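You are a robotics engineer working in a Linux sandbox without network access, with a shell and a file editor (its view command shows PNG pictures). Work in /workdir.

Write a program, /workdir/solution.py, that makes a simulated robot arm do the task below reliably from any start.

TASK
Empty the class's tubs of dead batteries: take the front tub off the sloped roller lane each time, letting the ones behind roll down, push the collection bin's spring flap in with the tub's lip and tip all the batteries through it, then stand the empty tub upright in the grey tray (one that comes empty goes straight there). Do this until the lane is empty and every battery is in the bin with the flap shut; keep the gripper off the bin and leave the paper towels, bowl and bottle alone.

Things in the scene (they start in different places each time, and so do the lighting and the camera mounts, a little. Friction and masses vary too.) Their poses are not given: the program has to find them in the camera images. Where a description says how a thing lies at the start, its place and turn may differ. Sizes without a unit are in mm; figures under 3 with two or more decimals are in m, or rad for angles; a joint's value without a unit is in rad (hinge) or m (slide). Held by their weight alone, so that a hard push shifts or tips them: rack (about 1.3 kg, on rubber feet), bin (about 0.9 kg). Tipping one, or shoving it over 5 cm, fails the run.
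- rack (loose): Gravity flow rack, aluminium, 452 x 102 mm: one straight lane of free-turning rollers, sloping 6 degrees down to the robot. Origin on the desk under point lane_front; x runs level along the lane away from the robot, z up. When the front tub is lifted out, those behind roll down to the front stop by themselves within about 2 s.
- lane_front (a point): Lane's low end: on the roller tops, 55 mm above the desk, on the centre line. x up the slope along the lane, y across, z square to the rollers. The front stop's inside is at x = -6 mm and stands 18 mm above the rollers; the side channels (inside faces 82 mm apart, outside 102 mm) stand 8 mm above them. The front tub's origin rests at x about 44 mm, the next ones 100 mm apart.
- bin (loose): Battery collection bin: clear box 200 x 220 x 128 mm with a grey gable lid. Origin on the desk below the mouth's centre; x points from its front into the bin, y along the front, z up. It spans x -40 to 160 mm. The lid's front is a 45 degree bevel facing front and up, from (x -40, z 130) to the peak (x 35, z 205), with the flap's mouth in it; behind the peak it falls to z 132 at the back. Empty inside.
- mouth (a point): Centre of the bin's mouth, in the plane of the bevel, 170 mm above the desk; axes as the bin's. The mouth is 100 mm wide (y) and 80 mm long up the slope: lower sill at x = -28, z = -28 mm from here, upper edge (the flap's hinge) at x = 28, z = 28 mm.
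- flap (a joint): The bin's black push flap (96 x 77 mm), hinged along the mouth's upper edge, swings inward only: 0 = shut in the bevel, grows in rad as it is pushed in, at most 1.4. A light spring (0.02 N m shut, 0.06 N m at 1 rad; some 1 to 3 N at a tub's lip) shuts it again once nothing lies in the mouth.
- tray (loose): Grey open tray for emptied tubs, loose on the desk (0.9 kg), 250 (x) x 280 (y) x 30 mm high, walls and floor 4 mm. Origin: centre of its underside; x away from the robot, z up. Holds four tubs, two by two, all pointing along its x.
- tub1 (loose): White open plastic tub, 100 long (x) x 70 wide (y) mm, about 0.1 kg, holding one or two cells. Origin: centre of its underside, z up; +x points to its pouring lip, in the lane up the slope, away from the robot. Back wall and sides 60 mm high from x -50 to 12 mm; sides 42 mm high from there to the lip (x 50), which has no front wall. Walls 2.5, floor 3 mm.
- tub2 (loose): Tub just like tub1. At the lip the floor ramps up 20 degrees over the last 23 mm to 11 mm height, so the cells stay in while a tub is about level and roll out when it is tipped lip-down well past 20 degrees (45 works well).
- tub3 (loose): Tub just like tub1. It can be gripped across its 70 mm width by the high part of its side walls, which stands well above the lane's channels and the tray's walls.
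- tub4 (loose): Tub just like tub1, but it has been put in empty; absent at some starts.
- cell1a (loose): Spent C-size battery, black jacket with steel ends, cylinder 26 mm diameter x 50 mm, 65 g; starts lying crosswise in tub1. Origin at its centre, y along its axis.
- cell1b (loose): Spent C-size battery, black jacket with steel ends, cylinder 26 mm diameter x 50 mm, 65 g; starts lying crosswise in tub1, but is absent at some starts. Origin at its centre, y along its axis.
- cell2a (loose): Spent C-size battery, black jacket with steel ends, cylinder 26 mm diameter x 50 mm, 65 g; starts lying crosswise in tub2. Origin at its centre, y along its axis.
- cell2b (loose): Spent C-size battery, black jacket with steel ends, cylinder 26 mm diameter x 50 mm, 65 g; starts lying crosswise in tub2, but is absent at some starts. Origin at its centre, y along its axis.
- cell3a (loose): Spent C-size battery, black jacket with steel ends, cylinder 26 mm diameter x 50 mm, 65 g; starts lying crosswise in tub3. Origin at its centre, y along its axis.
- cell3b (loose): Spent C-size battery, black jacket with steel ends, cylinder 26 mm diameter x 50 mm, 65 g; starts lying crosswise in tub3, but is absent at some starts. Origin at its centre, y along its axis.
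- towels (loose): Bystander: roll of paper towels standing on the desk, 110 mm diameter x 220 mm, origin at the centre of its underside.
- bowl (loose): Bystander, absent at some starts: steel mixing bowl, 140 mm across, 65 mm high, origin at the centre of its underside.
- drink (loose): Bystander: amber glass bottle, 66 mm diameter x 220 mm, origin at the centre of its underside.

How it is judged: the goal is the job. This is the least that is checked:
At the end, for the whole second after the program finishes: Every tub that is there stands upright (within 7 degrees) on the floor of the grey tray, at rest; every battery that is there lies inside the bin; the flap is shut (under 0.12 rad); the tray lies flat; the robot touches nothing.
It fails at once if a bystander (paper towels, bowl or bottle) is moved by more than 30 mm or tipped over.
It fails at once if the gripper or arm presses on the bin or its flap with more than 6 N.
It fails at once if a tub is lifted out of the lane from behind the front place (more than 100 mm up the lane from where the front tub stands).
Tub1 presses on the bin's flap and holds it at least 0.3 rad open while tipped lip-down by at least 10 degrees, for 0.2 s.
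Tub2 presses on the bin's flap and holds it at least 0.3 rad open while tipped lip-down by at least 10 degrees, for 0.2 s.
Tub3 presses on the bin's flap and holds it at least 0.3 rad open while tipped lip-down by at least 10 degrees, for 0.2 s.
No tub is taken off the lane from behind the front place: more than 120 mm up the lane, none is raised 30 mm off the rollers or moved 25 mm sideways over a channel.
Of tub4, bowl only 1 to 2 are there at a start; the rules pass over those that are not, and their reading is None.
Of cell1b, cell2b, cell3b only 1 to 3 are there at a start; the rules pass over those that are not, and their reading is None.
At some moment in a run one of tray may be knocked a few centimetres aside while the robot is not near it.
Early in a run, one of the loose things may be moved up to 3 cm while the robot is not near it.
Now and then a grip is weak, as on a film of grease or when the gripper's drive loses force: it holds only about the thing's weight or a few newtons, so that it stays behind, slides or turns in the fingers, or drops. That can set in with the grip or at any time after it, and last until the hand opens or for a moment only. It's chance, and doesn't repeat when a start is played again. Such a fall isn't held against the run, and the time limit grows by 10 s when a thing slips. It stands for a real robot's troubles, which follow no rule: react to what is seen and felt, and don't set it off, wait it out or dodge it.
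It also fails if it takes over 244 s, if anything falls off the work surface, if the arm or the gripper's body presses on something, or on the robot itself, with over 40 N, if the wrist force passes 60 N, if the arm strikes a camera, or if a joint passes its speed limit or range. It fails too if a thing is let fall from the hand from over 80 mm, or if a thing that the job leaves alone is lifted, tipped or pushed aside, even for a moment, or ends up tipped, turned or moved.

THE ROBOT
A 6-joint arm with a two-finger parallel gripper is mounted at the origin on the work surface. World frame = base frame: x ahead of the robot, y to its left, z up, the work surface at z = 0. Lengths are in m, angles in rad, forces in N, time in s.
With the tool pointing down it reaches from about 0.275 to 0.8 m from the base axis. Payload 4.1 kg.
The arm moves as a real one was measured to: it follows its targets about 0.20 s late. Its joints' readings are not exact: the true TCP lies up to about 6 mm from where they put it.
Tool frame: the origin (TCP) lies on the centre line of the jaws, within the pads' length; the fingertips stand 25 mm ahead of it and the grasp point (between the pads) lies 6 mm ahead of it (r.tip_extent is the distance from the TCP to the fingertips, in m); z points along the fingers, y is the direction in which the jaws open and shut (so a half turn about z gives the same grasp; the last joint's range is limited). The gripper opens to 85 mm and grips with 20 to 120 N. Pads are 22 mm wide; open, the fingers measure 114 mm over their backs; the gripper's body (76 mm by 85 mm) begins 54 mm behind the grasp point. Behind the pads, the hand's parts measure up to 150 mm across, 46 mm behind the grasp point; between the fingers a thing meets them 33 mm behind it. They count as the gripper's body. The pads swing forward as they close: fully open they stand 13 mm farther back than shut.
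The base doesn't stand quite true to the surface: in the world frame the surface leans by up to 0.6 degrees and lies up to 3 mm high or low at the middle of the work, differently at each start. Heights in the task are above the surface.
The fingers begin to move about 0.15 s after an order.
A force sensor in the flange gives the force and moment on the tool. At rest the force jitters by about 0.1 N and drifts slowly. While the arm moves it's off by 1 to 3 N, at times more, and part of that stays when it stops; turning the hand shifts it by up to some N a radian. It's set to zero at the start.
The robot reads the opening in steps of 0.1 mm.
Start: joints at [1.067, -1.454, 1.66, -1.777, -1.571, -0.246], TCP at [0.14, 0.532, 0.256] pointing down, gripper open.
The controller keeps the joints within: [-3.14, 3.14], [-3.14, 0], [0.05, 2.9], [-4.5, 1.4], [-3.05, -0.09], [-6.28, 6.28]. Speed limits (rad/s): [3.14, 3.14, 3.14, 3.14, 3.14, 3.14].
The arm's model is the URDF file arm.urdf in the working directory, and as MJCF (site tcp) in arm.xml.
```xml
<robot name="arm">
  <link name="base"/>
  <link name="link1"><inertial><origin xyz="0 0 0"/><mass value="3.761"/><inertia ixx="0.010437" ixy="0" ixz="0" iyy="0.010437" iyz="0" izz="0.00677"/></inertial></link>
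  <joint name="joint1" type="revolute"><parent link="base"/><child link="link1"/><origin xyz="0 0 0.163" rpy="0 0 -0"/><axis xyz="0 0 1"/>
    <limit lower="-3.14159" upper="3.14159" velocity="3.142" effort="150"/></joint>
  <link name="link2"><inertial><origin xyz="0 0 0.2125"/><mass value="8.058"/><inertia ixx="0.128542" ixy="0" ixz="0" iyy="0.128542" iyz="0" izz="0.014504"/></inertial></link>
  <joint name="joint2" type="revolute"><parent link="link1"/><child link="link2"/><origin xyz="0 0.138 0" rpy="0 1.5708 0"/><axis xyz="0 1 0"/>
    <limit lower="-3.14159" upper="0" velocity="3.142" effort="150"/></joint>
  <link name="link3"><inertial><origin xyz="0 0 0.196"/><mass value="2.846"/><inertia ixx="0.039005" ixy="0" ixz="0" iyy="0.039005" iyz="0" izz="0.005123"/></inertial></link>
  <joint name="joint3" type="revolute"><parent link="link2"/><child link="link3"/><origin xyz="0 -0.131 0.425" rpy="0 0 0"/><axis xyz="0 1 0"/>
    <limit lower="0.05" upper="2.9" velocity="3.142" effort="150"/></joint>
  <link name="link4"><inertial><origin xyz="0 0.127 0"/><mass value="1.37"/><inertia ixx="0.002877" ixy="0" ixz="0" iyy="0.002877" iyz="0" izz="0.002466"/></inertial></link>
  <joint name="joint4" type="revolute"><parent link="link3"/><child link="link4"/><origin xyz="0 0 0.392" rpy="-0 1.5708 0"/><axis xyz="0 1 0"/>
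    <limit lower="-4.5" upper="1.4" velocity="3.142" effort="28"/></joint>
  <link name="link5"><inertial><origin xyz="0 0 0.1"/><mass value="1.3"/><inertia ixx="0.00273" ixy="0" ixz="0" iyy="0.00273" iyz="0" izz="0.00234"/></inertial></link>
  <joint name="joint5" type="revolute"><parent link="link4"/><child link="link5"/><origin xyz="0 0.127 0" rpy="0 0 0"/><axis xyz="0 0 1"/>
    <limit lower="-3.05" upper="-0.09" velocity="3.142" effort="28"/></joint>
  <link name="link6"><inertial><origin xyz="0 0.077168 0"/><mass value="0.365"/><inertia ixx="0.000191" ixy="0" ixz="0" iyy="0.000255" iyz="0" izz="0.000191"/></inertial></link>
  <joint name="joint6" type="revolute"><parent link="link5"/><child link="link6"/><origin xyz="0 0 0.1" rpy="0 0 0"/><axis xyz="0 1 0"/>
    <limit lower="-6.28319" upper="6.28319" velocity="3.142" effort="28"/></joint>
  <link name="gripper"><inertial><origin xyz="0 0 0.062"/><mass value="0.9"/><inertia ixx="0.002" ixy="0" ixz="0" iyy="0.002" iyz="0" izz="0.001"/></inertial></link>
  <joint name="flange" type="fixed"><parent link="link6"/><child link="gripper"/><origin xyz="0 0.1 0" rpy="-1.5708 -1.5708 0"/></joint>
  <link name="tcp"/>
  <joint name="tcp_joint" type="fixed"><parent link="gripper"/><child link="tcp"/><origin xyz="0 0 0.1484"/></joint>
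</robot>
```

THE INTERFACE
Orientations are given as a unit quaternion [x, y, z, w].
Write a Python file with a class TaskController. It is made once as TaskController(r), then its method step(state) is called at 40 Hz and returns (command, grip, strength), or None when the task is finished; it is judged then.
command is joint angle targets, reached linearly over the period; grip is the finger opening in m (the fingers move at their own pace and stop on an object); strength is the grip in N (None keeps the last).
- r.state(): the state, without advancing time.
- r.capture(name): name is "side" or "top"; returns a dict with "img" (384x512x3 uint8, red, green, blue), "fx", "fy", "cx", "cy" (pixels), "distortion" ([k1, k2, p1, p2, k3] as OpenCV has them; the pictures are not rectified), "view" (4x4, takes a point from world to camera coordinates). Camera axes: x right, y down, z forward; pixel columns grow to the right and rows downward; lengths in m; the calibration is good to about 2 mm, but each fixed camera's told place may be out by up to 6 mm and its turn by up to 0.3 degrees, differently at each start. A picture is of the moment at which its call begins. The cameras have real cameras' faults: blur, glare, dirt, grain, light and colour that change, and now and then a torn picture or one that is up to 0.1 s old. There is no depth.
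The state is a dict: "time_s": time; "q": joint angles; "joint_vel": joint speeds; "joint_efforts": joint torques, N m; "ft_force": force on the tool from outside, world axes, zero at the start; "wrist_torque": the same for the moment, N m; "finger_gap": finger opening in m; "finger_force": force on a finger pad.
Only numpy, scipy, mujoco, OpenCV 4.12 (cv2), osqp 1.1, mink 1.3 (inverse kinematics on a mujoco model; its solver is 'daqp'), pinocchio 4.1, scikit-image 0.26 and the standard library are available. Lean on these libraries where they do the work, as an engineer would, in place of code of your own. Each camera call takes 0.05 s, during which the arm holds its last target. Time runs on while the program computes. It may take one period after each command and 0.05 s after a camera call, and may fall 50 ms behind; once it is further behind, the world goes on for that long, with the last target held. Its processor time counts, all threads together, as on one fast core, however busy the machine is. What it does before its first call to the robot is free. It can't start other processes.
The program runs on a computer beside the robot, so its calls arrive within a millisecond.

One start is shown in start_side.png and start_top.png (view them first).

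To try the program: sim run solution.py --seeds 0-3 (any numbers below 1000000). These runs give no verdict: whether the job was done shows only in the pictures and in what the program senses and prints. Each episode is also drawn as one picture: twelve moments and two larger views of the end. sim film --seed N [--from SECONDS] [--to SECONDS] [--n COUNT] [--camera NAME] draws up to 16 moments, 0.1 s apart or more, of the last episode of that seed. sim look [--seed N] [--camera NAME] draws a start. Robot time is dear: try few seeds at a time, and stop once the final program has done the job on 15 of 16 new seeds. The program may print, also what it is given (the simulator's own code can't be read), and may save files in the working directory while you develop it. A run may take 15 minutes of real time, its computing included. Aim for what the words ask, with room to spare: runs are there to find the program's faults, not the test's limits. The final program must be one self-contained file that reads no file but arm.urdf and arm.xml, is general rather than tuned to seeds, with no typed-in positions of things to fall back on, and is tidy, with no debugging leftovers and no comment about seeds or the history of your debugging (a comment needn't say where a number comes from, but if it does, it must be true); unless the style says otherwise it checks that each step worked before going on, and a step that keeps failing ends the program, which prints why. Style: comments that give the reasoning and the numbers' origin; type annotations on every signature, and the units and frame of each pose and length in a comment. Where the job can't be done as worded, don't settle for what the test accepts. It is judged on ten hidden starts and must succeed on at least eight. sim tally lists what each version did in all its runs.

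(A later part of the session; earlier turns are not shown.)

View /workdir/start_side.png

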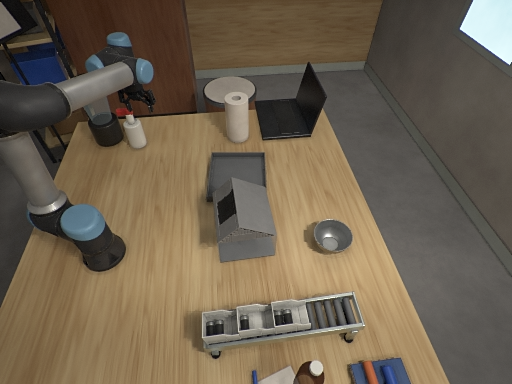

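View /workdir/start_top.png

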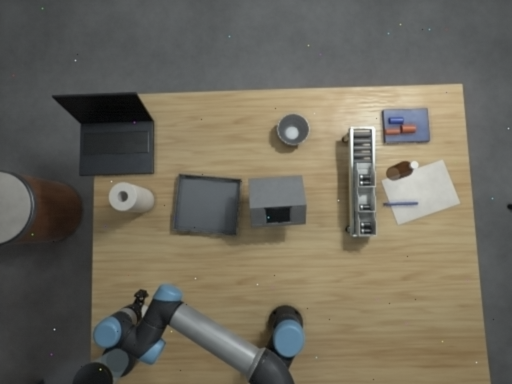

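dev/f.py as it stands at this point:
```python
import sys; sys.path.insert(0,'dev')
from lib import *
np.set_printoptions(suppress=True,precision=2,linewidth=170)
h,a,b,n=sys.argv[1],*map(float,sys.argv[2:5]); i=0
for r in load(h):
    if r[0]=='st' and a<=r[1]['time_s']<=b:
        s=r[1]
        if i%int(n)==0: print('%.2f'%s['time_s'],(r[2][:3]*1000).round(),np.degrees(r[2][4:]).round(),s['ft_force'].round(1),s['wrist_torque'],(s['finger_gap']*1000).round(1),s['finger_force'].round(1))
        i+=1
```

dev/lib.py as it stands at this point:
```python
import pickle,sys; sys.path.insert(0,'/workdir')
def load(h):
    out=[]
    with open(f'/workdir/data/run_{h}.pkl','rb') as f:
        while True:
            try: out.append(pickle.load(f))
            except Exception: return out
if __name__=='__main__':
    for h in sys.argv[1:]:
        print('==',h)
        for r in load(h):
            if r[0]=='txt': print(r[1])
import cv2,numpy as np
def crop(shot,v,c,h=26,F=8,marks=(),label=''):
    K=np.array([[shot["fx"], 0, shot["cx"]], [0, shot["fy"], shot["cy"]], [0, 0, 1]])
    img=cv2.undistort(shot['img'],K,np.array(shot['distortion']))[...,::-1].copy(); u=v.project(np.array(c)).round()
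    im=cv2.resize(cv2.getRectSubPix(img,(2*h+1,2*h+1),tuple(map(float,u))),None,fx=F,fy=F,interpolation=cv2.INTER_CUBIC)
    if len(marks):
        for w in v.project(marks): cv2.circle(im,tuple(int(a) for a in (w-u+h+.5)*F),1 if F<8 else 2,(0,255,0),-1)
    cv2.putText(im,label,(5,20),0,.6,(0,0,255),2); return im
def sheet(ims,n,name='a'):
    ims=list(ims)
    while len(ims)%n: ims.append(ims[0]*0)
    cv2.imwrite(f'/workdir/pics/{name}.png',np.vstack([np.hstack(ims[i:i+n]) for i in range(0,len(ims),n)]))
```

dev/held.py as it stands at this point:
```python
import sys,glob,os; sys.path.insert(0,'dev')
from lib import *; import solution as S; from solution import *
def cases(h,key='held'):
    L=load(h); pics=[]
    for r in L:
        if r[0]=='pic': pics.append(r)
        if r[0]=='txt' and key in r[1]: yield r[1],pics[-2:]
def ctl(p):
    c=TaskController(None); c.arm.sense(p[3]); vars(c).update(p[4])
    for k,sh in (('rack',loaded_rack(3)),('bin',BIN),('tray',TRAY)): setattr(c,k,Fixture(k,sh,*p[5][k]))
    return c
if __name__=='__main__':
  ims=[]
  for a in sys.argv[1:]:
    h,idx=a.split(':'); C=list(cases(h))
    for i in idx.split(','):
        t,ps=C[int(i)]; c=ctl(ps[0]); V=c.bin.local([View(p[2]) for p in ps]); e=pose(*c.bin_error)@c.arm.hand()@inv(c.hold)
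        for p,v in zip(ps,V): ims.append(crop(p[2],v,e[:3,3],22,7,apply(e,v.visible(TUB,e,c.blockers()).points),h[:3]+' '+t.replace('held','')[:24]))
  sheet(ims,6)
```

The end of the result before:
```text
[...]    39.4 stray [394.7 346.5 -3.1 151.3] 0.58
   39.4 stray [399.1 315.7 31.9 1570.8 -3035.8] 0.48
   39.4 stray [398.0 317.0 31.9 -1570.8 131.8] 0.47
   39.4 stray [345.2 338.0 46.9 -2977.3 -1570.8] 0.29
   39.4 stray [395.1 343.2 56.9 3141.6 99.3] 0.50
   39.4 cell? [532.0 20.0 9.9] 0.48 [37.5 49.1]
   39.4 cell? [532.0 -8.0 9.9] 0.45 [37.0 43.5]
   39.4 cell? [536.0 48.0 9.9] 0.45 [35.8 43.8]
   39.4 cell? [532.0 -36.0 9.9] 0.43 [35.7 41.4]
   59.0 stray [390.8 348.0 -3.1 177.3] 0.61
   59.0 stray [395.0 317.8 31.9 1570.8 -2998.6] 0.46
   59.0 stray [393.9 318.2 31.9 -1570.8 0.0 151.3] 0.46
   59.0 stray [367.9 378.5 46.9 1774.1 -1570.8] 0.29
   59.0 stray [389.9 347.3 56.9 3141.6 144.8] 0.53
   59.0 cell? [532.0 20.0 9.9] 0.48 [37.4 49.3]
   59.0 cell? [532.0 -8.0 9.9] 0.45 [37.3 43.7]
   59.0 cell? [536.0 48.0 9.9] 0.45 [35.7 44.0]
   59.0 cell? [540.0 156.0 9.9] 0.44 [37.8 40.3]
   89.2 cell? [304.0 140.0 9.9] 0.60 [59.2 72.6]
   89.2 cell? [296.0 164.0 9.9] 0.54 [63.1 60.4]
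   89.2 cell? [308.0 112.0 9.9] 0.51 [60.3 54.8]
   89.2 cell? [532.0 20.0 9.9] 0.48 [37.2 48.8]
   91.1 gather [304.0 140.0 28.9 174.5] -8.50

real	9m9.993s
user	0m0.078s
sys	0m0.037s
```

```bash
cd /workdir; export OMP_NUM_THREADS=1; python dev/f.py e83174 16 19.2 3; echo; python dev/f.py e83174 50.5 57 6; echo; python dev/f.py a21d8b 47.5 55 8; python dev/lib.py 1d9b7b | grep -E "dark|pick"; python dev/lib.py 8a78d3 | grep -E "tray"
```

```bash
cd /workdir; cat > dev/show.py <<'E'
import sys; sys.path.insert(0,'dev')
from lib import *
ims=[]
for a in sys.argv[1:]:
    h,ts=a.split(':'); P=[r for r in load(h) if r[0]=='pic']
    for t in ts.split(','):
        for n in('side','top'):
            p=min((p for p in P if p[1]==n),key=lambda p:abs(p[3]['time_s']-float(t)))
            im=p[2]['img'][...,::-1]; im=im[70:370,100:400] if n=='side' else im[60:360,100:400]
            im=cv2.resize(im,None,fx=1.7,fy=1.7,interpolation=cv2.INTER_CUBIC); cv2.putText(im,'%s %.1f'%(h,p[3]['time_s']),(5,20),0,.6,(0,0,255),2); ims.append(im)
sheet(ims,4)
E
python dev/show.py e83174:59.4,89.4 a21d8b:39.4,89.2 1d9b7b:13,128 8a78d3:13,106
```

View /workdir/pics/a.png

```text
16.02 [ 370. -320.   97.] [-16.  -2.] [ 1.5 -1.6  0.6] [-0.05  0.38 -0.02] 85.0 0.0
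16.09 [ 370. -320.   97.] [-16.  -2.] [ 1.5 -1.   1.2] [-0.02  0.38 -0.04] 85.0 0.0
16.17 [ 370. -320.   97.] [-16.  -2.] [ 1.7 -1.9  0.4] [-0.08  0.35 -0.05] 85.0 0.0
16.24 [ 370. -320.   97.] [-16.  -2.] [ 2.2 -1.6  0. ] [-0.07  0.33 -0.06] 85.0 0.0
16.32 [ 370. -320.   97.] [-16.  -2.] [ 1.8 -1.7  0.5] [-0.05  0.35 -0.05] 85.0 0.0
16.39 [ 370. -320.   97.] [-16.  -2.] [ 2.  -1.4  0.4] [-0.07  0.33 -0.06] 85.0 0.0
16.47 [ 370. -320.   97.] [-16.  -2.] [ 2.1 -1.6  0.5] [-0.07  0.32 -0.06] 85.0 0.0
16.54 [ 370. -320.   97.] [-16.  -2.] [ 2.2 -1.7  0.6] [-0.07  0.33 -0.07] 79.4 0.0
16.62 [ 370. -320.   97.] [-16.  -2.] [-1.9  0.6 10.7] [0.64 0.34 0.06] 70.1 25.5
16.69 [ 370. -320.   97.] [-16.  -2.] [0.4 0.7 5.3] [0.45 0.37 0.05] 70.1 27.1
16.77 [ 370. -320.   97.] [-16.  -2.] [0.5 0.2 5.5] [0.43 0.34 0.03] 70.1 27.0
16.84 [ 370. -320.   97.] [-16.  -2.] [-0.1  1.3 10. ] [0.71 0.07 0.16] 69.2 86.9
16.92 [ 370. -320.   97.] [-16.  -2.] [-1.   1.2 10.5] [0.74 0.21 0.16] 69.2 86.9
16.99 [ 370. -320.   97.] [-16.  -2.] [-0.7  1.1 10.4] [0.74 0.19 0.14] 69.2 86.9
17.07 [ 370. -320.   97.] [-16.  -2.] [-0.8  1.2 10.6] [0.73 0.19 0.16] 69.2 86.9
17.14 [ 370. -320.   97.] [-16.  -2.] [-0.6  1.  10.6] [0.73 0.21 0.16] 69.2 86.9
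17.22 [ 370. -320.   98.] [-16.  -2.] [-0.8  1.2 10.6] [0.74 0.2  0.16] 69.2 86.9
17.29 [ 370. -320.   99.] [-16.  -2.] [-0.5  0.9  9.6] [0.66 0.21 0.13] 69.2 86.9
17.37 [ 370. -320.  101.] [-16.  -2.] [-0.1 -0.6  5.2] [0.22 0.41 0.01] 69.2 88.2
17.44 [ 369. -320.  106.] [-16.  -2.] [ 2.  -1.6 -2.3] [-0.1   0.33 -0.09] 69.1 90.4
17.52 [ 369. -320.  112.] [-16.  -2.] [ 3.1 -1.4 -3.4] [-0.07  0.27 -0.14] 69.1 90.3
17.59 [ 368. -320.  119.] [-16.  -2.] [ 1.9 -1.2 -3.8] [-0.06  0.37 -0.09] 69.1 90.3
17.67 [ 367. -320.  128.] [-16.  -2.] [ 1.6 -1.2 -3.5] [-0.04  0.47 -0.09] 69.1 90.3
17.74 [ 369. -320.  108.] [-16.  -2.] [ 1.9 -1.6 -4.4] [-0.09  0.57 -0.07] 69.1 90.3
17.82 [ 369. -320.  108.] [-16.  -2.] [-0.2 -0.8  1.5] [-0.04  0.6  -0.05] 69.1 90.1
17.89 [ 369. -320.  108.] [-16.  -2.] [ 1.7 -1.9 -2.6] [-0.05  0.61 -0.08] 69.1 90.1
17.97 [ 369. -320.  108.] [-16.  -2.] [ 2.  -1.1 -2.5] [-0.04  0.39 -0.1 ] 69.1 90.1
18.04 [ 369. -320.  107.] [-16.  -2.] [ 2.8 -1.6 -1.1] [-0.06  0.21 -0.1 ] 69.1 90.1
18.12 [ 369. -320.  106.] [-16.  -2.] [ 2.7 -1.9 -1.2] [-0.08  0.17 -0.11] 69.1 90.1
18.19 [ 369. -320.  104.] [-16.  -2.] [ 1.9 -1.3 -0.4] [-0.04  0.24 -0.09] 69.1 90.1
18.27 [ 370. -320.  101.] [-16.  -2.] [ 2.2 -1.3 -1. ] [-0.03  0.27 -0.1 ] 69.1 90.1
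18.34 [ 370. -320.   98.] [-16.  -2.] [ 2.1 -0.9 -0.6] [ 0.    0.31 -0.1 ] 69.1 90.1
18.42 [ 370. -320.   98.] [-16.  -2.] [ 2.5 -1.2 -0.8] [-0.02  0.29 -0.13] 69.1 90.1
18.49 [ 370. -320.   97.] [-16.  -2.] [ 2.7 -1.5 -1.1] [-0.04  0.26 -0.12] 69.1 90.1
18.57 [ 370. -320.   97.] [-16.  -2.] [ 2.8 -1.  -0.8] [-0.01  0.25 -0.12] 69.1 90.1
18.64 [ 370. -320.   97.] [-16.  -2.] [ 2.2 -1.1 -0.6] [-0.02  0.26 -0.11] 69.1 90.1
18.72 [ 370. -320.   99.] [-16.  -2.] [-0.4  2.2  8.6] [0.92 0.25 0.19] 69.1 90.9
18.79 [ 370. -320.   99.] [-16.  -2.] [ 0.9 -0.3  2.5] [0.3  0.48 0.03] 69.1 90.9
18.87 [ 370. -320.   99.] [-16.  -2.] [ 2.7 -1.9 -1.9] [-0.16  0.29 -0.14] 69.1 90.3
18.94 [ 370. -320.   99.] [-16.  -2.] [ 2.9 -1.6 -1.8] [-0.11  0.26 -0.13] 69.1 90.3
19.02 [ 370. -320.   99.] [-16.  -2.] [ 2.8 -1.5 -1.9] [-0.13  0.25 -0.13] 69.1 90.3
19.09 [ 370. -320.   99.] [-16.  -2.] [ 1.  -1.2  0.5] [-0.03  0.45 -0.04] 71.6 0.0
19.17 [ 370. -320.   99.] [-16.  -2.] [ 1.1 -1.3  0.9] [-0.04  0.38 -0.03] 81.4 0.0

50.52 [ 369. -323.  104.] [-16.  -2.] [ 1.1 -0.9  0.5] [-0.04  0.39 -0.03] 85.0 0.0
50.67 [ 370. -324.   99.] [-16.  -2.] [ 1.4 -0.8  0.6] [-0.02  0.33 -0.06] 85.0 0.0
50.82 [ 370. -324.   97.] [-16.  -2.] [ 1.4 -1.4  0.9] [-0.05  0.39 -0.02] 85.0 0.0
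50.97 [ 370. -324.   97.] [-16.  -2.] [ 1.2 -1.2  0.4] [-0.03  0.38 -0.04] 85.0 0.0
51.12 [ 370. -324.   97.] [-16.  -2.] [ 1.7 -1.5  0.5] [-0.07  0.35 -0.06] 85.0 0.0
51.27 [ 370. -324.   97.] [-16.  -2.] [ 1.9 -1.5  0.4] [-0.05  0.35 -0.05] 85.0 0.0
51.42 [ 370. -324.   97.] [-16.  -2.] [-0.9  0.2 10.5] [0.52 0.18 0.04] 70.1 26.1
51.57 [ 370. -324.   97.] [-16.  -2.] [ 0.4 -0.   4.6] [0.34 0.32 0.04] 70.1 27.1
51.72 [ 370. -324.   97.] [-16.  -2.] [0.3 1.2 9.5] [0.69 0.11 0.11] 69.2 87.0
51.87 [ 370. -324.   97.] [-16.  -2.] [0.2 1.4 9.3] [0.68 0.11 0.09] 69.2 87.0
52.02 [ 370. -324.   98.] [-16.  -2.] [0.5 1.3 9.1] [0.68 0.13 0.11] 69.2 87.0
52.17 [ 369. -323.  101.] [-16.  -2.] [ 1.  -0.6  4.2] [ 0.16  0.34 -0.02] 69.1 88.3
52.32 [ 368. -323.  112.] [-16.  -2.] [ 2.8 -1.2 -3.5] [-0.07  0.33 -0.08] 69.1 90.2
52.47 [ 367. -323.  122.] [-16.  -2.] [ 2.5 -0.8 -1.9] [-0.07  0.34 -0.08] 69.8 10.6
52.62 [ 368. -323.  119.] [-16.  -2.] [ 0.6 -1.2 -2.8] [-0.03  0.6  -0.04] 68.8 94.4
52.77 [ 368. -323.  113.] [-16.  -2.] [ 0.9 -1.8 -1.4] [-0.05  0.62 -0.04] 68.8 94.4
52.92 [ 369. -323.  107.] [-16.  -2.] [ 1.  -1.  -1.6] [-0.03  0.62 -0.04] 68.8 94.4
53.07 [ 369. -323.  101.] [-16.  -2.] [ 1.8 -1.2 -0.7] [-0.02  0.46 -0.08] 68.8 94.4
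53.22 [ 370. -324.   98.] [-16.  -2.] [ 1.6 -1.6 -0.6] [-0.03  0.34 -0.08] 68.8 94.4
53.37 [ 369. -323.  105.] [-16.  -2.] [-0.2  5.6 19.9] [ 2.28 -0.19  0.39] 68.8 97.7
53.52 [ 369. -323.  105.] [-16.  -2.] [ 2.3 -1.4 -1.5] [-0.03  0.36 -0.09] 68.8 94.6
53.67 [ 369. -323.  105.] [-16.  -2.] [ 2.1 -1.5 -1.6] [-0.03  0.33 -0.1 ] 68.8 94.6
53.82 [ 369. -323.  105.] [-16.  -2.] [ 1.5 -1.6  1.1] [-0.07  0.36 -0.05] 84.8 0.0
53.97 [ 369. -323.  105.] [-16.  -2.] [ 1.5 -1.2  1.2] [-0.05  0.36 -0.04] 85.0 0.0
54.12 [ 369. -323.  106.] [-16.  -2.] [ 1.3 -1.5  1.1] [-0.04  0.37 -0.04] 85.0 0.0
54.27 [ 369. -323.  116.] [-16.  -2.] [ 1.5 -1.2  0.4] [-0.04  0.4  -0.03] 85.0 0.0
54.42 [ 369. -323.  134.] [-16.  -2.] [ 1.3 -1.1  0. ] [-0.03  0.42 -0.02] 85.0 0.0
54.57 [ 369. -323.  149.] [-16.  -2.] [ 1.8 -1.2 -0.8] [-0.07  0.37 -0.05] 85.0 0.0
54.72 [ 369. -323.  154.] [-16.  -2.] [ 1.  -1.7  0.1] [-0.1   0.34 -0.04] 85.0 0.0
54.87 [ 369. -323.  155.] [-16.  -2.] [ 1.4 -1.4  0.1] [-0.08  0.35 -0.04] 85.0 0.0
55.02 [ 368. -323.  160.] [-16.  -2.] [ 1.4 -1.2  0.3] [-0.07  0.37 -0.04] 85.0 0.0
55.17 [ 353. -322.  176.] [-13.  -2.] [ 2.2 -2.1 -0.3] [-0.09  0.31 -0.05] 85.0 0.0
55.32 [ 318. -320.  188.] [-7. -2.] [ 3.1 -1.6 -0.1] [-0.08  0.17 -0.07] 85.0 0.0
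55.47 [ 287. -318.  190.] [-2. -3.] [ 3.3 -1.1 -0. ] [-0.07  0.06 -0.08] 85.0 0.0
55.62 [ 279. -318.  190.] [-0. -3.] [ 2.4 -1.7  1. ] [-0.06  0.03 -0.08] 85.0 0.0
55.77 [ 278. -318.  190.] [ 0. -3.] [ 2.7 -1.3 -0.5] [-0.08 -0.08 -0.08] 85.0 0.0
55.92 [ 278. -318.  190.] [ 0. -3.] [ 3.  -1.   0.6] [-0.06 -0.13 -0.07] 85.0 0.0
56.39 [ 278. -317.  190.] [ 0. -3.] [ 3.2 -1.8  0.2] [-0.11 -0.2  -0.06] 85.0 0.0
56.54 [ 279. -304.  192.] [ 0. -3.] [ 3.  -2.7 -0. ] [-0.18 -0.2  -0.06] 85.0 0.0
56.69 [ 279. -266.  198.] [ 0. -2.] [ 2.8 -3.1  0.2] [-0.28 -0.15 -0.07] 85.0 0.0
56.84 [ 281. -209.  207.] [ 0. -2.] [ 2.6 -3.2 -0. ] [-0.27 -0.14 -0.05] 85.0 0.0
56.99 [ 282. -150.  217.] [ 0. -2.] [ 2.8 -1.3 -0. ] [-0.18 -0.15 -0.04] 85.0 0.0

47.51 [378. 344.  43.] [-15.   9.] [-0.7 -2.4  7.3] [-0.24  0.16 -0.02] 69.2 89.0
47.71 [378. 344.  51.] [-15.   9.] [ 0.2 -2.8 -2.4] [-0.16  0.62 -0.04] 69.2 90.1
47.91 [378. 344.  70.] [-15.   9.] [-1.1 -2.3 -2.1] [-0.14  0.62 -0.01] 69.2 90.1
48.11 [378. 344.  92.] [-15.   9.] [-0.5 -1.9 -2.5] [-0.13  0.62 -0.02] 69.2 90.1
48.31 [378. 344. 111.] [-15.   9.] [-1.2 -2.  -1.9] [-0.13  0.61 -0.01] 69.2 90.1
48.51 [378. 344. 118.] [-15.   9.] [-0.9 -2.3 -2. ] [-0.13  0.59 -0.02] 69.2 90.1
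48.71 [378. 344. 119.] [-15.   9.] [-0.4 -1.9 -1.5] [-0.14  0.6  -0.03] 69.2 90.1
48.91 [378. 344. 127.] [-15.   9.] [-0.8 -3.  -4.2] [-0.22  0.65 -0.04] 68.9 92.9
49.11 [378. 344. 142.] [-15.   9.] [-1.1 -2.7 -3.1] [-0.16  0.63 -0.02] 68.9 92.8
49.31 [378. 344. 158.] [-15.   9.] [-0.5 -2.3 -2.5] [-0.15  0.61 -0.03] 68.9 92.8
49.51 [378. 344. 138.] [-15.   9.] [-1.1 -2.5 -1.1] [-0.14  0.57 -0.03] 68.9 92.8
49.71 [378. 344. 133.] [-15.   9.] [ 0.1 -2.5 -2. ] [-0.15  0.61 -0.03] 68.9 92.8
49.91 [378. 344. 130.] [-15.   9.] [-0.8 -2.5 -1.2] [-0.14  0.61 -0.03] 68.9 92.8
50.11 [378. 344. 116.] [-15.   9.] [-0.8 -3.  -1. ] [-0.14  0.59 -0.03] 68.9 92.8
50.31 [378. 344.  94.] [-15.   9.] [-0.7 -2.1  0. ] [-0.12  0.58 -0.02] 68.9 92.8
50.51 [378. 344.  78.] [-15.   9.] [-0.7 -1.7 -0.8] [-0.11  0.61 -0.  ] 68.9 92.8
50.71 [378. 344.  73.] [-15.   9.] [-1.1 -2.  -1.3] [-0.12  0.62 -0.01] 68.9 92.8
50.91 [378. 344.  73.] [-15.   9.] [-0.8 -2.3 -0.8] [-0.11  0.61 -0.01] 68.9 92.8
51.11 [378. 344.  69.] [-15.   9.] [-0.4 -2.2 -0.9] [-0.12  0.59 -0.03] 68.9 92.8
51.31 [378. 344.  63.] [-15.   9.] [-0.8 -2.9 -1.1] [-0.14  0.6  -0.03] 68.9 92.8
51.51 [378. 344.  57.] [-15.   9.] [-0.9 -2.3 -1.3] [-0.13  0.6  -0.02] 68.9 92.8
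51.71 [378. 344.  51.] [-15.   9.] [-0.6 -2.  -1.2] [-0.12  0.59 -0.02] 68.9 92.8
51.91 [378. 344.  57.] [-15.   9.] [ 1.5 -2.3  7. ] [ 0.42 -1.04 -0.01] 68.9 94.4
52.11 [378. 344.  57.] [-15.   9.] [-0.7 -2.8 -1.7] [-0.14  0.61 -0.03] 68.9 93.4
52.31 [378. 344.  57.] [-15.   9.] [-1.2 -2.4  0.7] [-0.11  0.44 -0.01] 81.3 0.0
52.51 [378. 344.  57.] [-15.   9.] [-1.2 -2.5  0.4] [-0.12  0.43 -0.02] 85.0 0.0
52.71 [378. 344.  60.] [-15.   9.] [-1.3 -2.3 -0.3] [-0.12  0.45 -0.01] 85.0 0.0
52.91 [378. 344.  80.] [-15.   9.] [-0.6 -2.5 -1.5] [-0.14  0.48 -0.02] 85.0 0.0
53.11 [378. 344. 101.] [-15.   9.] [-0.4 -2.  -0. ] [-0.11  0.41 -0.02] 85.0 0.0
53.31 [378. 344. 107.] [-15.   9.] [-0.8 -2.4  0. ] [-0.11  0.42 -0.02] 85.0 0.0
53.51 [378. 344. 110.] [-15.   9.] [-0.8 -1.9  0.3] [-0.12  0.43 -0.02] 85.0 0.0
53.71 [378. 342. 141.] [-15.   9.] [-1.7 -2.7 -1.1] [-0.13  0.47 -0.01] 85.0 0.0
53.91 [375. 311. 183.] [-14.   8.] [-0.3 -0.7 -0.3] [0.01 0.44 0.01] 85.0 0.0
54.11 [370. 239. 192.] [-12.   6.] [-0.7 -1.2  1.9] [0.05 0.38 0.02] 85.0 0.0
54.31 [364. 160. 192.] [-10.   5.] [-0.9 -1.4  0.3] [-0.04  0.34 -0.01] 85.0 0.0
54.51 [357.  80. 192.] [-8.  3.] [-1.2 -2.2 -0.1] [-0.05  0.29 -0.01] 85.0 0.0
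54.71 [351.   0. 192.] [-6.  1.] [-0.8 -1.6 -0.8] [-0.04  0.27  0.  ] 85.0 0.0
54.91 [345. -80. 192.] [-4. -0.] [-1.3 -2.5  0.1] [-0.03  0.19 -0.01] 85.0 0.0
10.7 pick [421.4 -238.9 63.9 -0.9 -104.7 -93.6] [-17.0 47.8 -436.3]
36.3 darkness 0.94
36.3 pick [420.4 -238.7 63.9 -0.7 -104.7 -95.6] [-17.0 48.8 -523.6]
62.1 darkness 0.93
62.1 darkness 0.74
62.1 pick [420.5 -238.6 63.8 -1.9 -104.7 -89.5] [-17.0 48.8 -523.6]
87.7 darkness 1.05
87.7 pick [540.0 146.2 8.6 0.0] [-17.0 48.8 -523.6]
113.9 darkness 0.63
113.9 darkness 0.63
113.9 darkness 0.58
113.9 pick [421.4 -235.6 63.9 -1.4 -104.7 -94.5] [-17.0 44.0 -87.3]
128.1 darkness 0.63
128.1 darkness 0.51
128.1 darkness 0.74
128.1 darkness 0.63
128.1 darkness 0.51
128.1 darkness 0.86
128.1 darkness 0.74
0.0 tray [481.7 364.6 78.4] 0.64
9.8 tray [477.4 356.8 3.4 85.9] [7.3 4.2 2.8 0.2 3.2]
11.1 tray [5.1 41.1 -5.0] 0.67
29.0 tray [-0.9 0.6 0.0] 0.66
37.2 tray [0.6 -0.3 -2.5] 0.66
37.2 in tray [48.1 60.6 4.0 55.0] 0.44
55.0 tray [-0.0 -0.3 -2.5] 0.62
55.0 in tray [47.0 58.5 4.0 60.0] 0.32
63.1 tray [0.0 0.3 5.0] 0.66
63.1 in tray [48.2 60.7 4.0 40.0] 0.46
63.1 in tray [49.1 -60.1 4.0 30.0] 0.47
81.0 tray [0.3 -0.0] 0.64
81.0 in tray [49.3 58.4 4.0 50.0] 0.32
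81.0 in tray [49.1 -60.3 4.0 25.0] 0.48
89.1 tray [-0.3 -0.3 5.0] 0.64
89.1 in tray [48.1 60.2 4.0 20.0] 0.49
89.1 in tray [49.1 -60.5 4.0 15.0] 0.47
89.1 in tray [-67.9 59.2 4.0 45.0] 0.41
97.8 tray [-0.3 -0.6 -5.0] 0.64
97.8 in tray [48.5 61.3 4.0 50.0] 0.47
97.8 in tray [50.6 -61.2 4.0 -5.0] 0.38
97.8 in tray [-53.8 52.2 4.0 35.0] 0.28
105.7 tray [-0.3 0.6 2.5] 0.63
105.7 in tray [48.6 60.9 4.0 30.0] 0.49
105.7 in tray [50.1 -60.4 4.0 25.0] 0.47
105.7 in tray [-68.1 60.2 4.0 35.0] 0.42
105.7 in tray [-64.3 -60.9 4.0 15.0] 0.47
```

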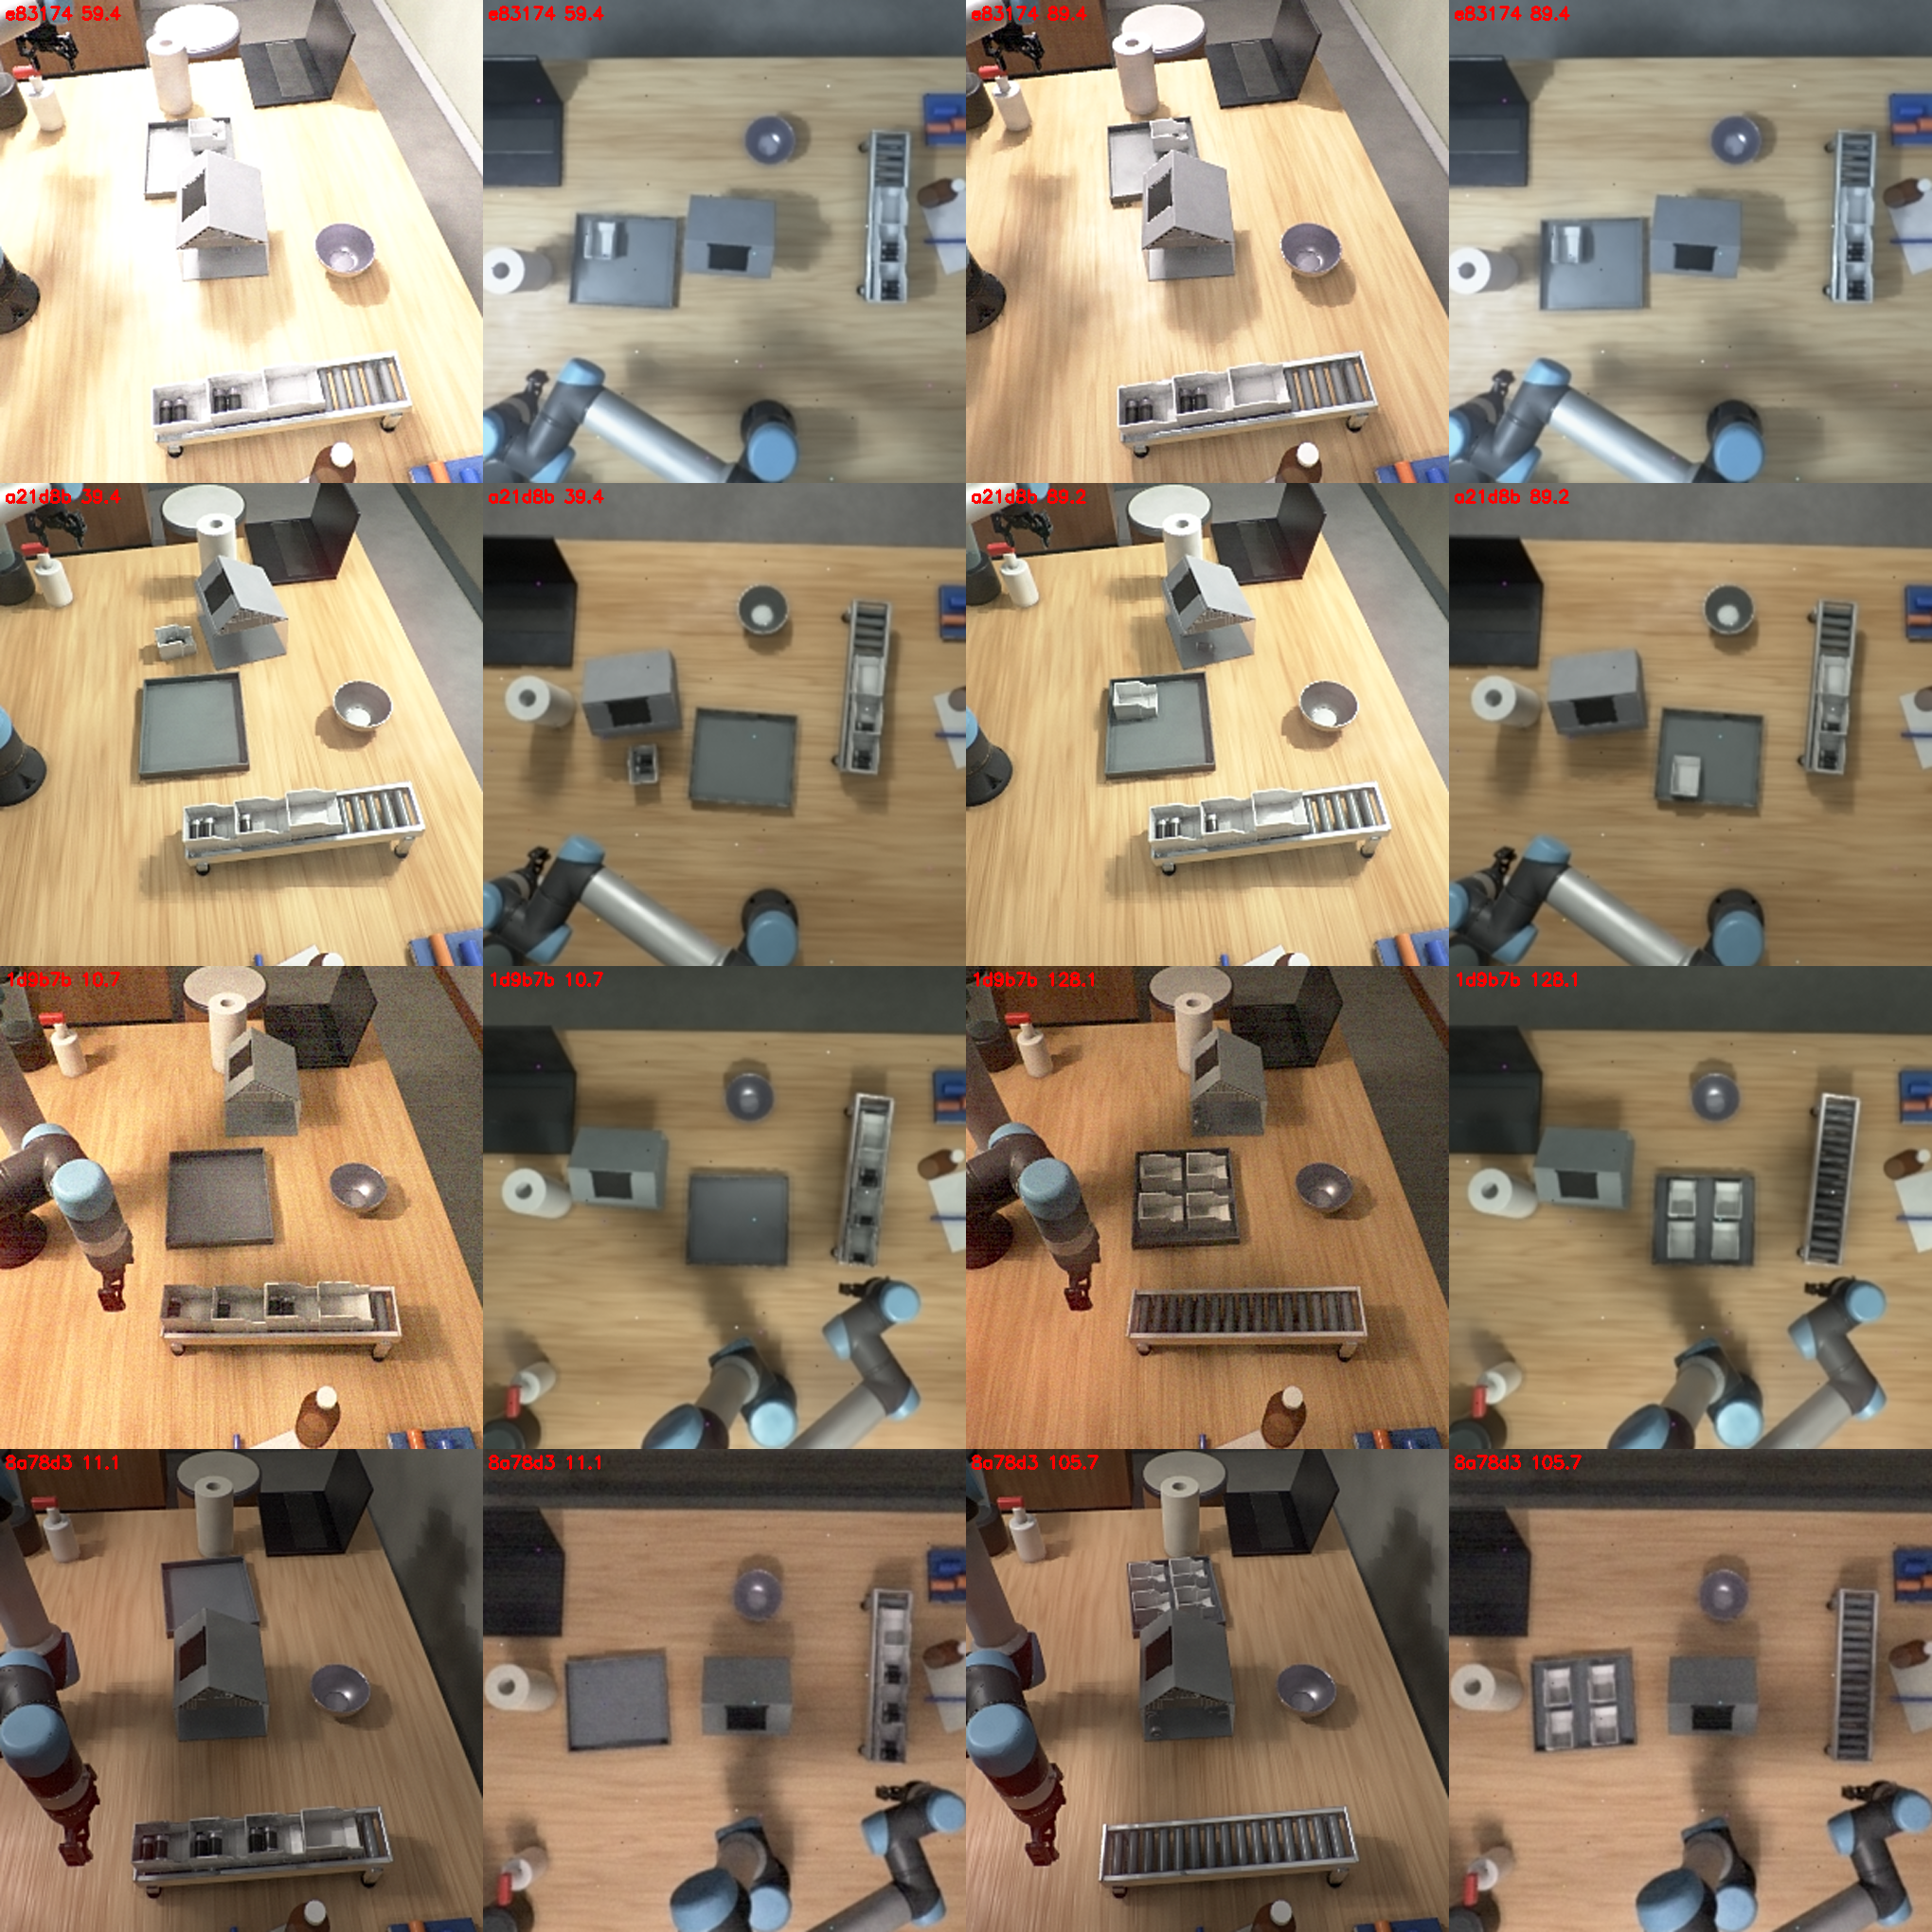

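```bash
cd /workdir; export OMP_NUM_THREADS=1 OPENBLAS_NUM_THREADS=1; python - <<'E'
s=open('dev/held.py').read()
s=s.replace("vars(c).update(p[4])","vars(c).update(p[4]); c.in_tray=[Stowed(**t) if isinstance(t,dict) else Stowed(t,1) for t in c.in_tray]; c.held=Held(**c.held) if c.held else None")
open('dev/held.py','w').write(s)
E
cat > dev/t10.py <<'E'
import sys; sys.path.insert(0,'dev')
from held import *
np.set_printoptions(suppress=True,precision=1,linewidth=200)
for h in sys.argv[1:]:
  L=load(h); P=[r for r in L if r[0]=='pic']
  nz=[]
  for p in P[:2]:
      l=View(p[2]).light[100:300,150:380]; nz.append(np.median(abs(l-cv2.GaussianBlur(l,(0,0),1))))
  print(h,'noise %.4f %.4f'%tuple(nz)); seen=set()
  for t,ps in cases(h,' rack '):
    if 'rack' not in ps[0][5] or ps[0][1]!='side' or float(t.split()[0])<10.6 or len(t)>45: continue
    c=ctl(ps[0]); 
    if c.in_lane in seen and len(seen)>1 and len(c.in_tray)<4: continue
    V=c.rack.local([View(p[2]) for p in ps]); o=[]
    for i in range(4):
        T,s=c.tub_in_lane(V,i,c.arm.solids(),.008); r=[]
        for v in V:
            p=apply(c.rack.pose@lane_place(i),lattice(np.arange(2,44,2),np.arange(-12,21,4),(8,))*MM); a=v.sample(v.light,p).reshape(21,-1).mean(1)
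            r.append(np.std(a-np.polyval(np.polyfit(np.arange(21),a,1),np.arange(21))))
        s2=fit(V,TUB,T,flat(.004,0),flat(.004,0),c.arm.solids()+RACK.moved(c.rack.pose).solids)[1]
        o.append('%.2f %.2f/%.2f,%.2f'%(s,s2,*r))
    print('  ',t[:5],' | '.join(o)); seen.add(c.in_lane)
  for t,ps in cases(h,' tray '):
    c=None if 'tray' not in ps[0][5] or not ps[0][4].get('held') or 'in tray' in t else ctl(ps[0])
    if c and norm(c.arm.hand()[:2,3]-c.tray.pose[:2,3])<.15:
        v=c.tray.local([View(p[2]) for p in ps])[0]; e=c.arm.hand()@inv(c.held.hold); T,s=fit([v],TUB,e,(.012,0,.008,0,0,0),(.004,0,.004,0,0,0),c.blockers()); print('   hover',t[:5],(T-e)[:3,3]*1000,round(s,2),len(v.visible(TUB,T,c.blockers()).points))
E
python dev/t10.py 1d9b7b 8a78d3 e83174 a21d8b 2f0c71 e9f982 2>&1 | cut -c1-150
```

```text
1d9b7b noise 0.0219 0.0060
   10.7  0.33 0.32/0.05,0.01 | 0.36 0.35/0.02,0.03 | 0.52 0.36/0.06,0.05 | 0.50 0.40/0.02,0.02
   36.3  0.39 0.35/0.05,0.01 | 0.43 0.37/0.06,0.04 | 0.48 0.43/0.03,0.02 | 0.15 0.22/0.15,0.19
   62.1  0.37 0.32/0.05,0.06 | 0.41 0.41/0.04,0.04 | 0.11 0.26/0.14,0.23 | 0.14 0.21/0.16,0.19
   87.7  0.35 0.35/0.02,0.01 | 0.12 0.16/0.16,0.24 | 0.10 0.13/0.14,0.23 | 0.16 0.22/0.15,0.19
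   113.9 0.34 0.35/0.03,0.01 | 0.13 0.17/0.16,0.24 | 0.11 0.17/0.14,0.23 | 0.16 0.22/0.16,0.19
   128.1 0.13 0.19/0.22,0.23 | 0.16 0.16/0.16,0.24 | 0.10 0.18/0.16,0.23 | 0.18 0.24/0.16,0.19
   hover 29.1  [-0.2  0.   1.4] 0.44 58
   hover 55.2  [ 4.6 -0.  -0. ] 0.55 63
   hover 80.6  [ 2.2 -0.   0.8] 0.6 60
   hover 106.8 [ 0.6 -0.  -1.8] 0.46 59
   hover 121.3 [ 6.4 -0.  -2. ] 0.5 64
8a78d3 noise 0.0101 0.0083
   11.1  0.37 0.34/0.06,0.05 | 0.42 0.37/0.06,0.02 | 0.45 0.36/0.09,0.06 | 0.45 0.42/0.05,0.02
   37.2  0.41 0.35/0.06,0.04 | 0.43 0.32/0.07,0.03 | 0.36 0.39/0.07,0.03 | 0.12 0.21/0.17,0.19
   63.1  0.38 0.31/0.06,0.04 | 0.38 0.38/0.05,0.02 | 0.10 0.19/0.22,0.20 | 0.13 0.24/0.18,0.19
   89.1  0.33 0.37/0.04,0.01 | 0.12 0.18/0.19,0.17 | 0.13 0.20/0.21,0.21 | 0.13 0.25/0.17,0.19
   105.7 0.20 0.26/0.17,0.20 | 0.16 0.21/0.20,0.17 | 0.12 0.19/0.22,0.21 | 0.14 0.21/0.18,0.20
   hover 29.0  [-4.6 -0.4 -0.2] 0.47 63
   hover 55.0  [-4.4 -0.3 -0.6] 0.51 67
   hover 81.0  [-5.4 -0.4 -1.2] 0.52 61
   hover 97.8  [-7.2 -0.6  0.6] 0.47 58
e83174 noise 0.0061 0.0052
   12.4  0.61 0.47/0.07,0.04 | 0.53 0.40/0.06,0.02 | 0.54 0.37/0.10,0.03 | 0.47 0.39/0.04,0.03
   21.4  0.61 0.47/0.07,0.04 | 0.54 0.40/0.07,0.03 | 0.54 0.37/0.11,0.04 | 0.48 0.38/0.04,0.03
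   47.1  0.61 0.47/0.05,0.03 | 0.60 0.42/0.06,0.04 | 0.49 0.42/0.04,0.03 | 0.14 0.27/0.11,0.12
   56.0  0.64 0.46/0.05,0.03 | 0.58 0.45/0.07,0.03 | 0.48 0.42/0.05,0.03 | 0.15 0.26/0.11,0.12
   hover 39.4  [-4.6  0.3 -3.8] 0.41 61
a21d8b noise 0.0077 0.0060
   12.7  0.62 0.48/0.04,0.03 | 0.60 0.45/0.04,0.05 | 0.57 0.40/0.03,0.02 | 0.42 0.40/0.01,0.03
   20.2  0.60 0.47/0.05,0.03 | 0.60 0.46/0.03,0.06 | 0.59 0.40/0.03,0.02 | 0.42 0.40/0.01,0.03
   36.3  0.64 0.46/0.05,0.04 | 0.58 0.44/0.03,0.03 | 0.45 0.41/0.01,0.03 | 0.12 0.27/0.20,0.19
   55.9  0.59 0.45/0.04,0.04 | 0.53 0.40/0.03,0.03 | 0.40 0.40/0.01,0.03 | 0.11 0.25/0.18,0.18
   hover 78.7  [ 2.2 -0.1  1.2] 0.53 59
2f0c71 noise 0.0103 0.0064
   12.7  0.62 0.53/0.09,0.04 | 0.61 0.43/0.10,0.05 | 0.58 0.38/0.10,0.07 | 0.51 0.44/0.05,0.02
   31.6  0.63 0.48/0.09,0.05 | 0.61 0.42/0.09,0.05 | 0.52 0.41/0.06,0.03 | 0.17 0.23/0.19,0.16
   57.4  0.65 0.50/0.09,0.05 | 0.62 0.42/0.09,0.05 | 0.52 0.43/0.06,0.03 | 0.17 0.26/0.19,0.16
   108.0 0.56 0.51/0.04,0.03 | 0.18 0.24/0.18,0.24 | 0.15 0.23/0.20,0.16 | 0.17 0.24/0.19,0.16
   124.8 0.27 0.30/0.12,0.23 | 0.18 0.27/0.18,0.23 | 0.16 0.22/0.20,0.16 | 0.17 0.25/0.19,0.17
   131.9 0.26 0.30/0.13,0.23 | 0.17 0.24/0.18,0.24 | 0.15 0.23/0.20,0.16 | 0.17 0.25/0.19,0.17
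   139.2 0.26 0.31/0.13,0.23 | 0.19 0.28/0.19,0.24 | 0.15 0.24/0.20,0.16 | 0.18 0.26/0.20,0.17
   146.3 0.27 0.30/0.13,0.23 | 0.18 0.24/0.18,0.24 | 0.15 0.23/0.20,0.16 | 0.17 0.24/0.19,0.16
   153.5 0.26 0.30/0.13,0.23 | 0.18 0.23/0.18,0.24 | 0.15 0.23/0.20,0.16 | 0.17 0.24/0.19,0.16
   160.9 0.26 0.30/0.13,0.23 | 0.18 0.27/0.18,0.24 | 0.15 0.23/0.20,0.16 | 0.17 0.26/0.20,0.17
   168.2 0.26 0.30/0.13,0.23 | 0.18 0.28/0.18,0.24 | 0.15 0.23/0.20,0.16 | 0.18 0.25/0.19,0.17
   175.5 0.26 0.30/0.13,0.24 | 0.19 0.28/0.18,0.24 | 0.14 0.24/0.20,0.16 | 0.18 0.25/0.19,0.17
e9f982 noise 0.0074 0.0047
   12.3  0.63 0.45/0.07,0.04 | 0.56 0.43/0.07,0.02 | 0.56 0.42/0.05,0.05 | 0.51 0.43/0.04,0.02
   35.4  0.63 0.46/0.08,0.03 | 0.57 0.39/0.06,0.03 | 0.50 0.44/0.04,0.03 | 0.16 0.28/0.12,0.11
   57.7  0.62 0.43/0.07,0.03 | 0.54 0.49/0.04,0.03 | 0.16 0.24/0.19,0.11 | 0.16 0.28/0.12,0.12
   82.6  0.59 0.50/0.04,0.03 | 0.15 0.25/0.14,0.17 | 0.19 0.29/0.19,0.12 | 0.16 0.27/0.12,0.11
   99.9  0.21 0.32/0.16,0.22 | 0.19 0.26/0.14,0.17 | 0.20 0.32/0.19,0.11 | 0.16 0.26/0.12,0.11
```

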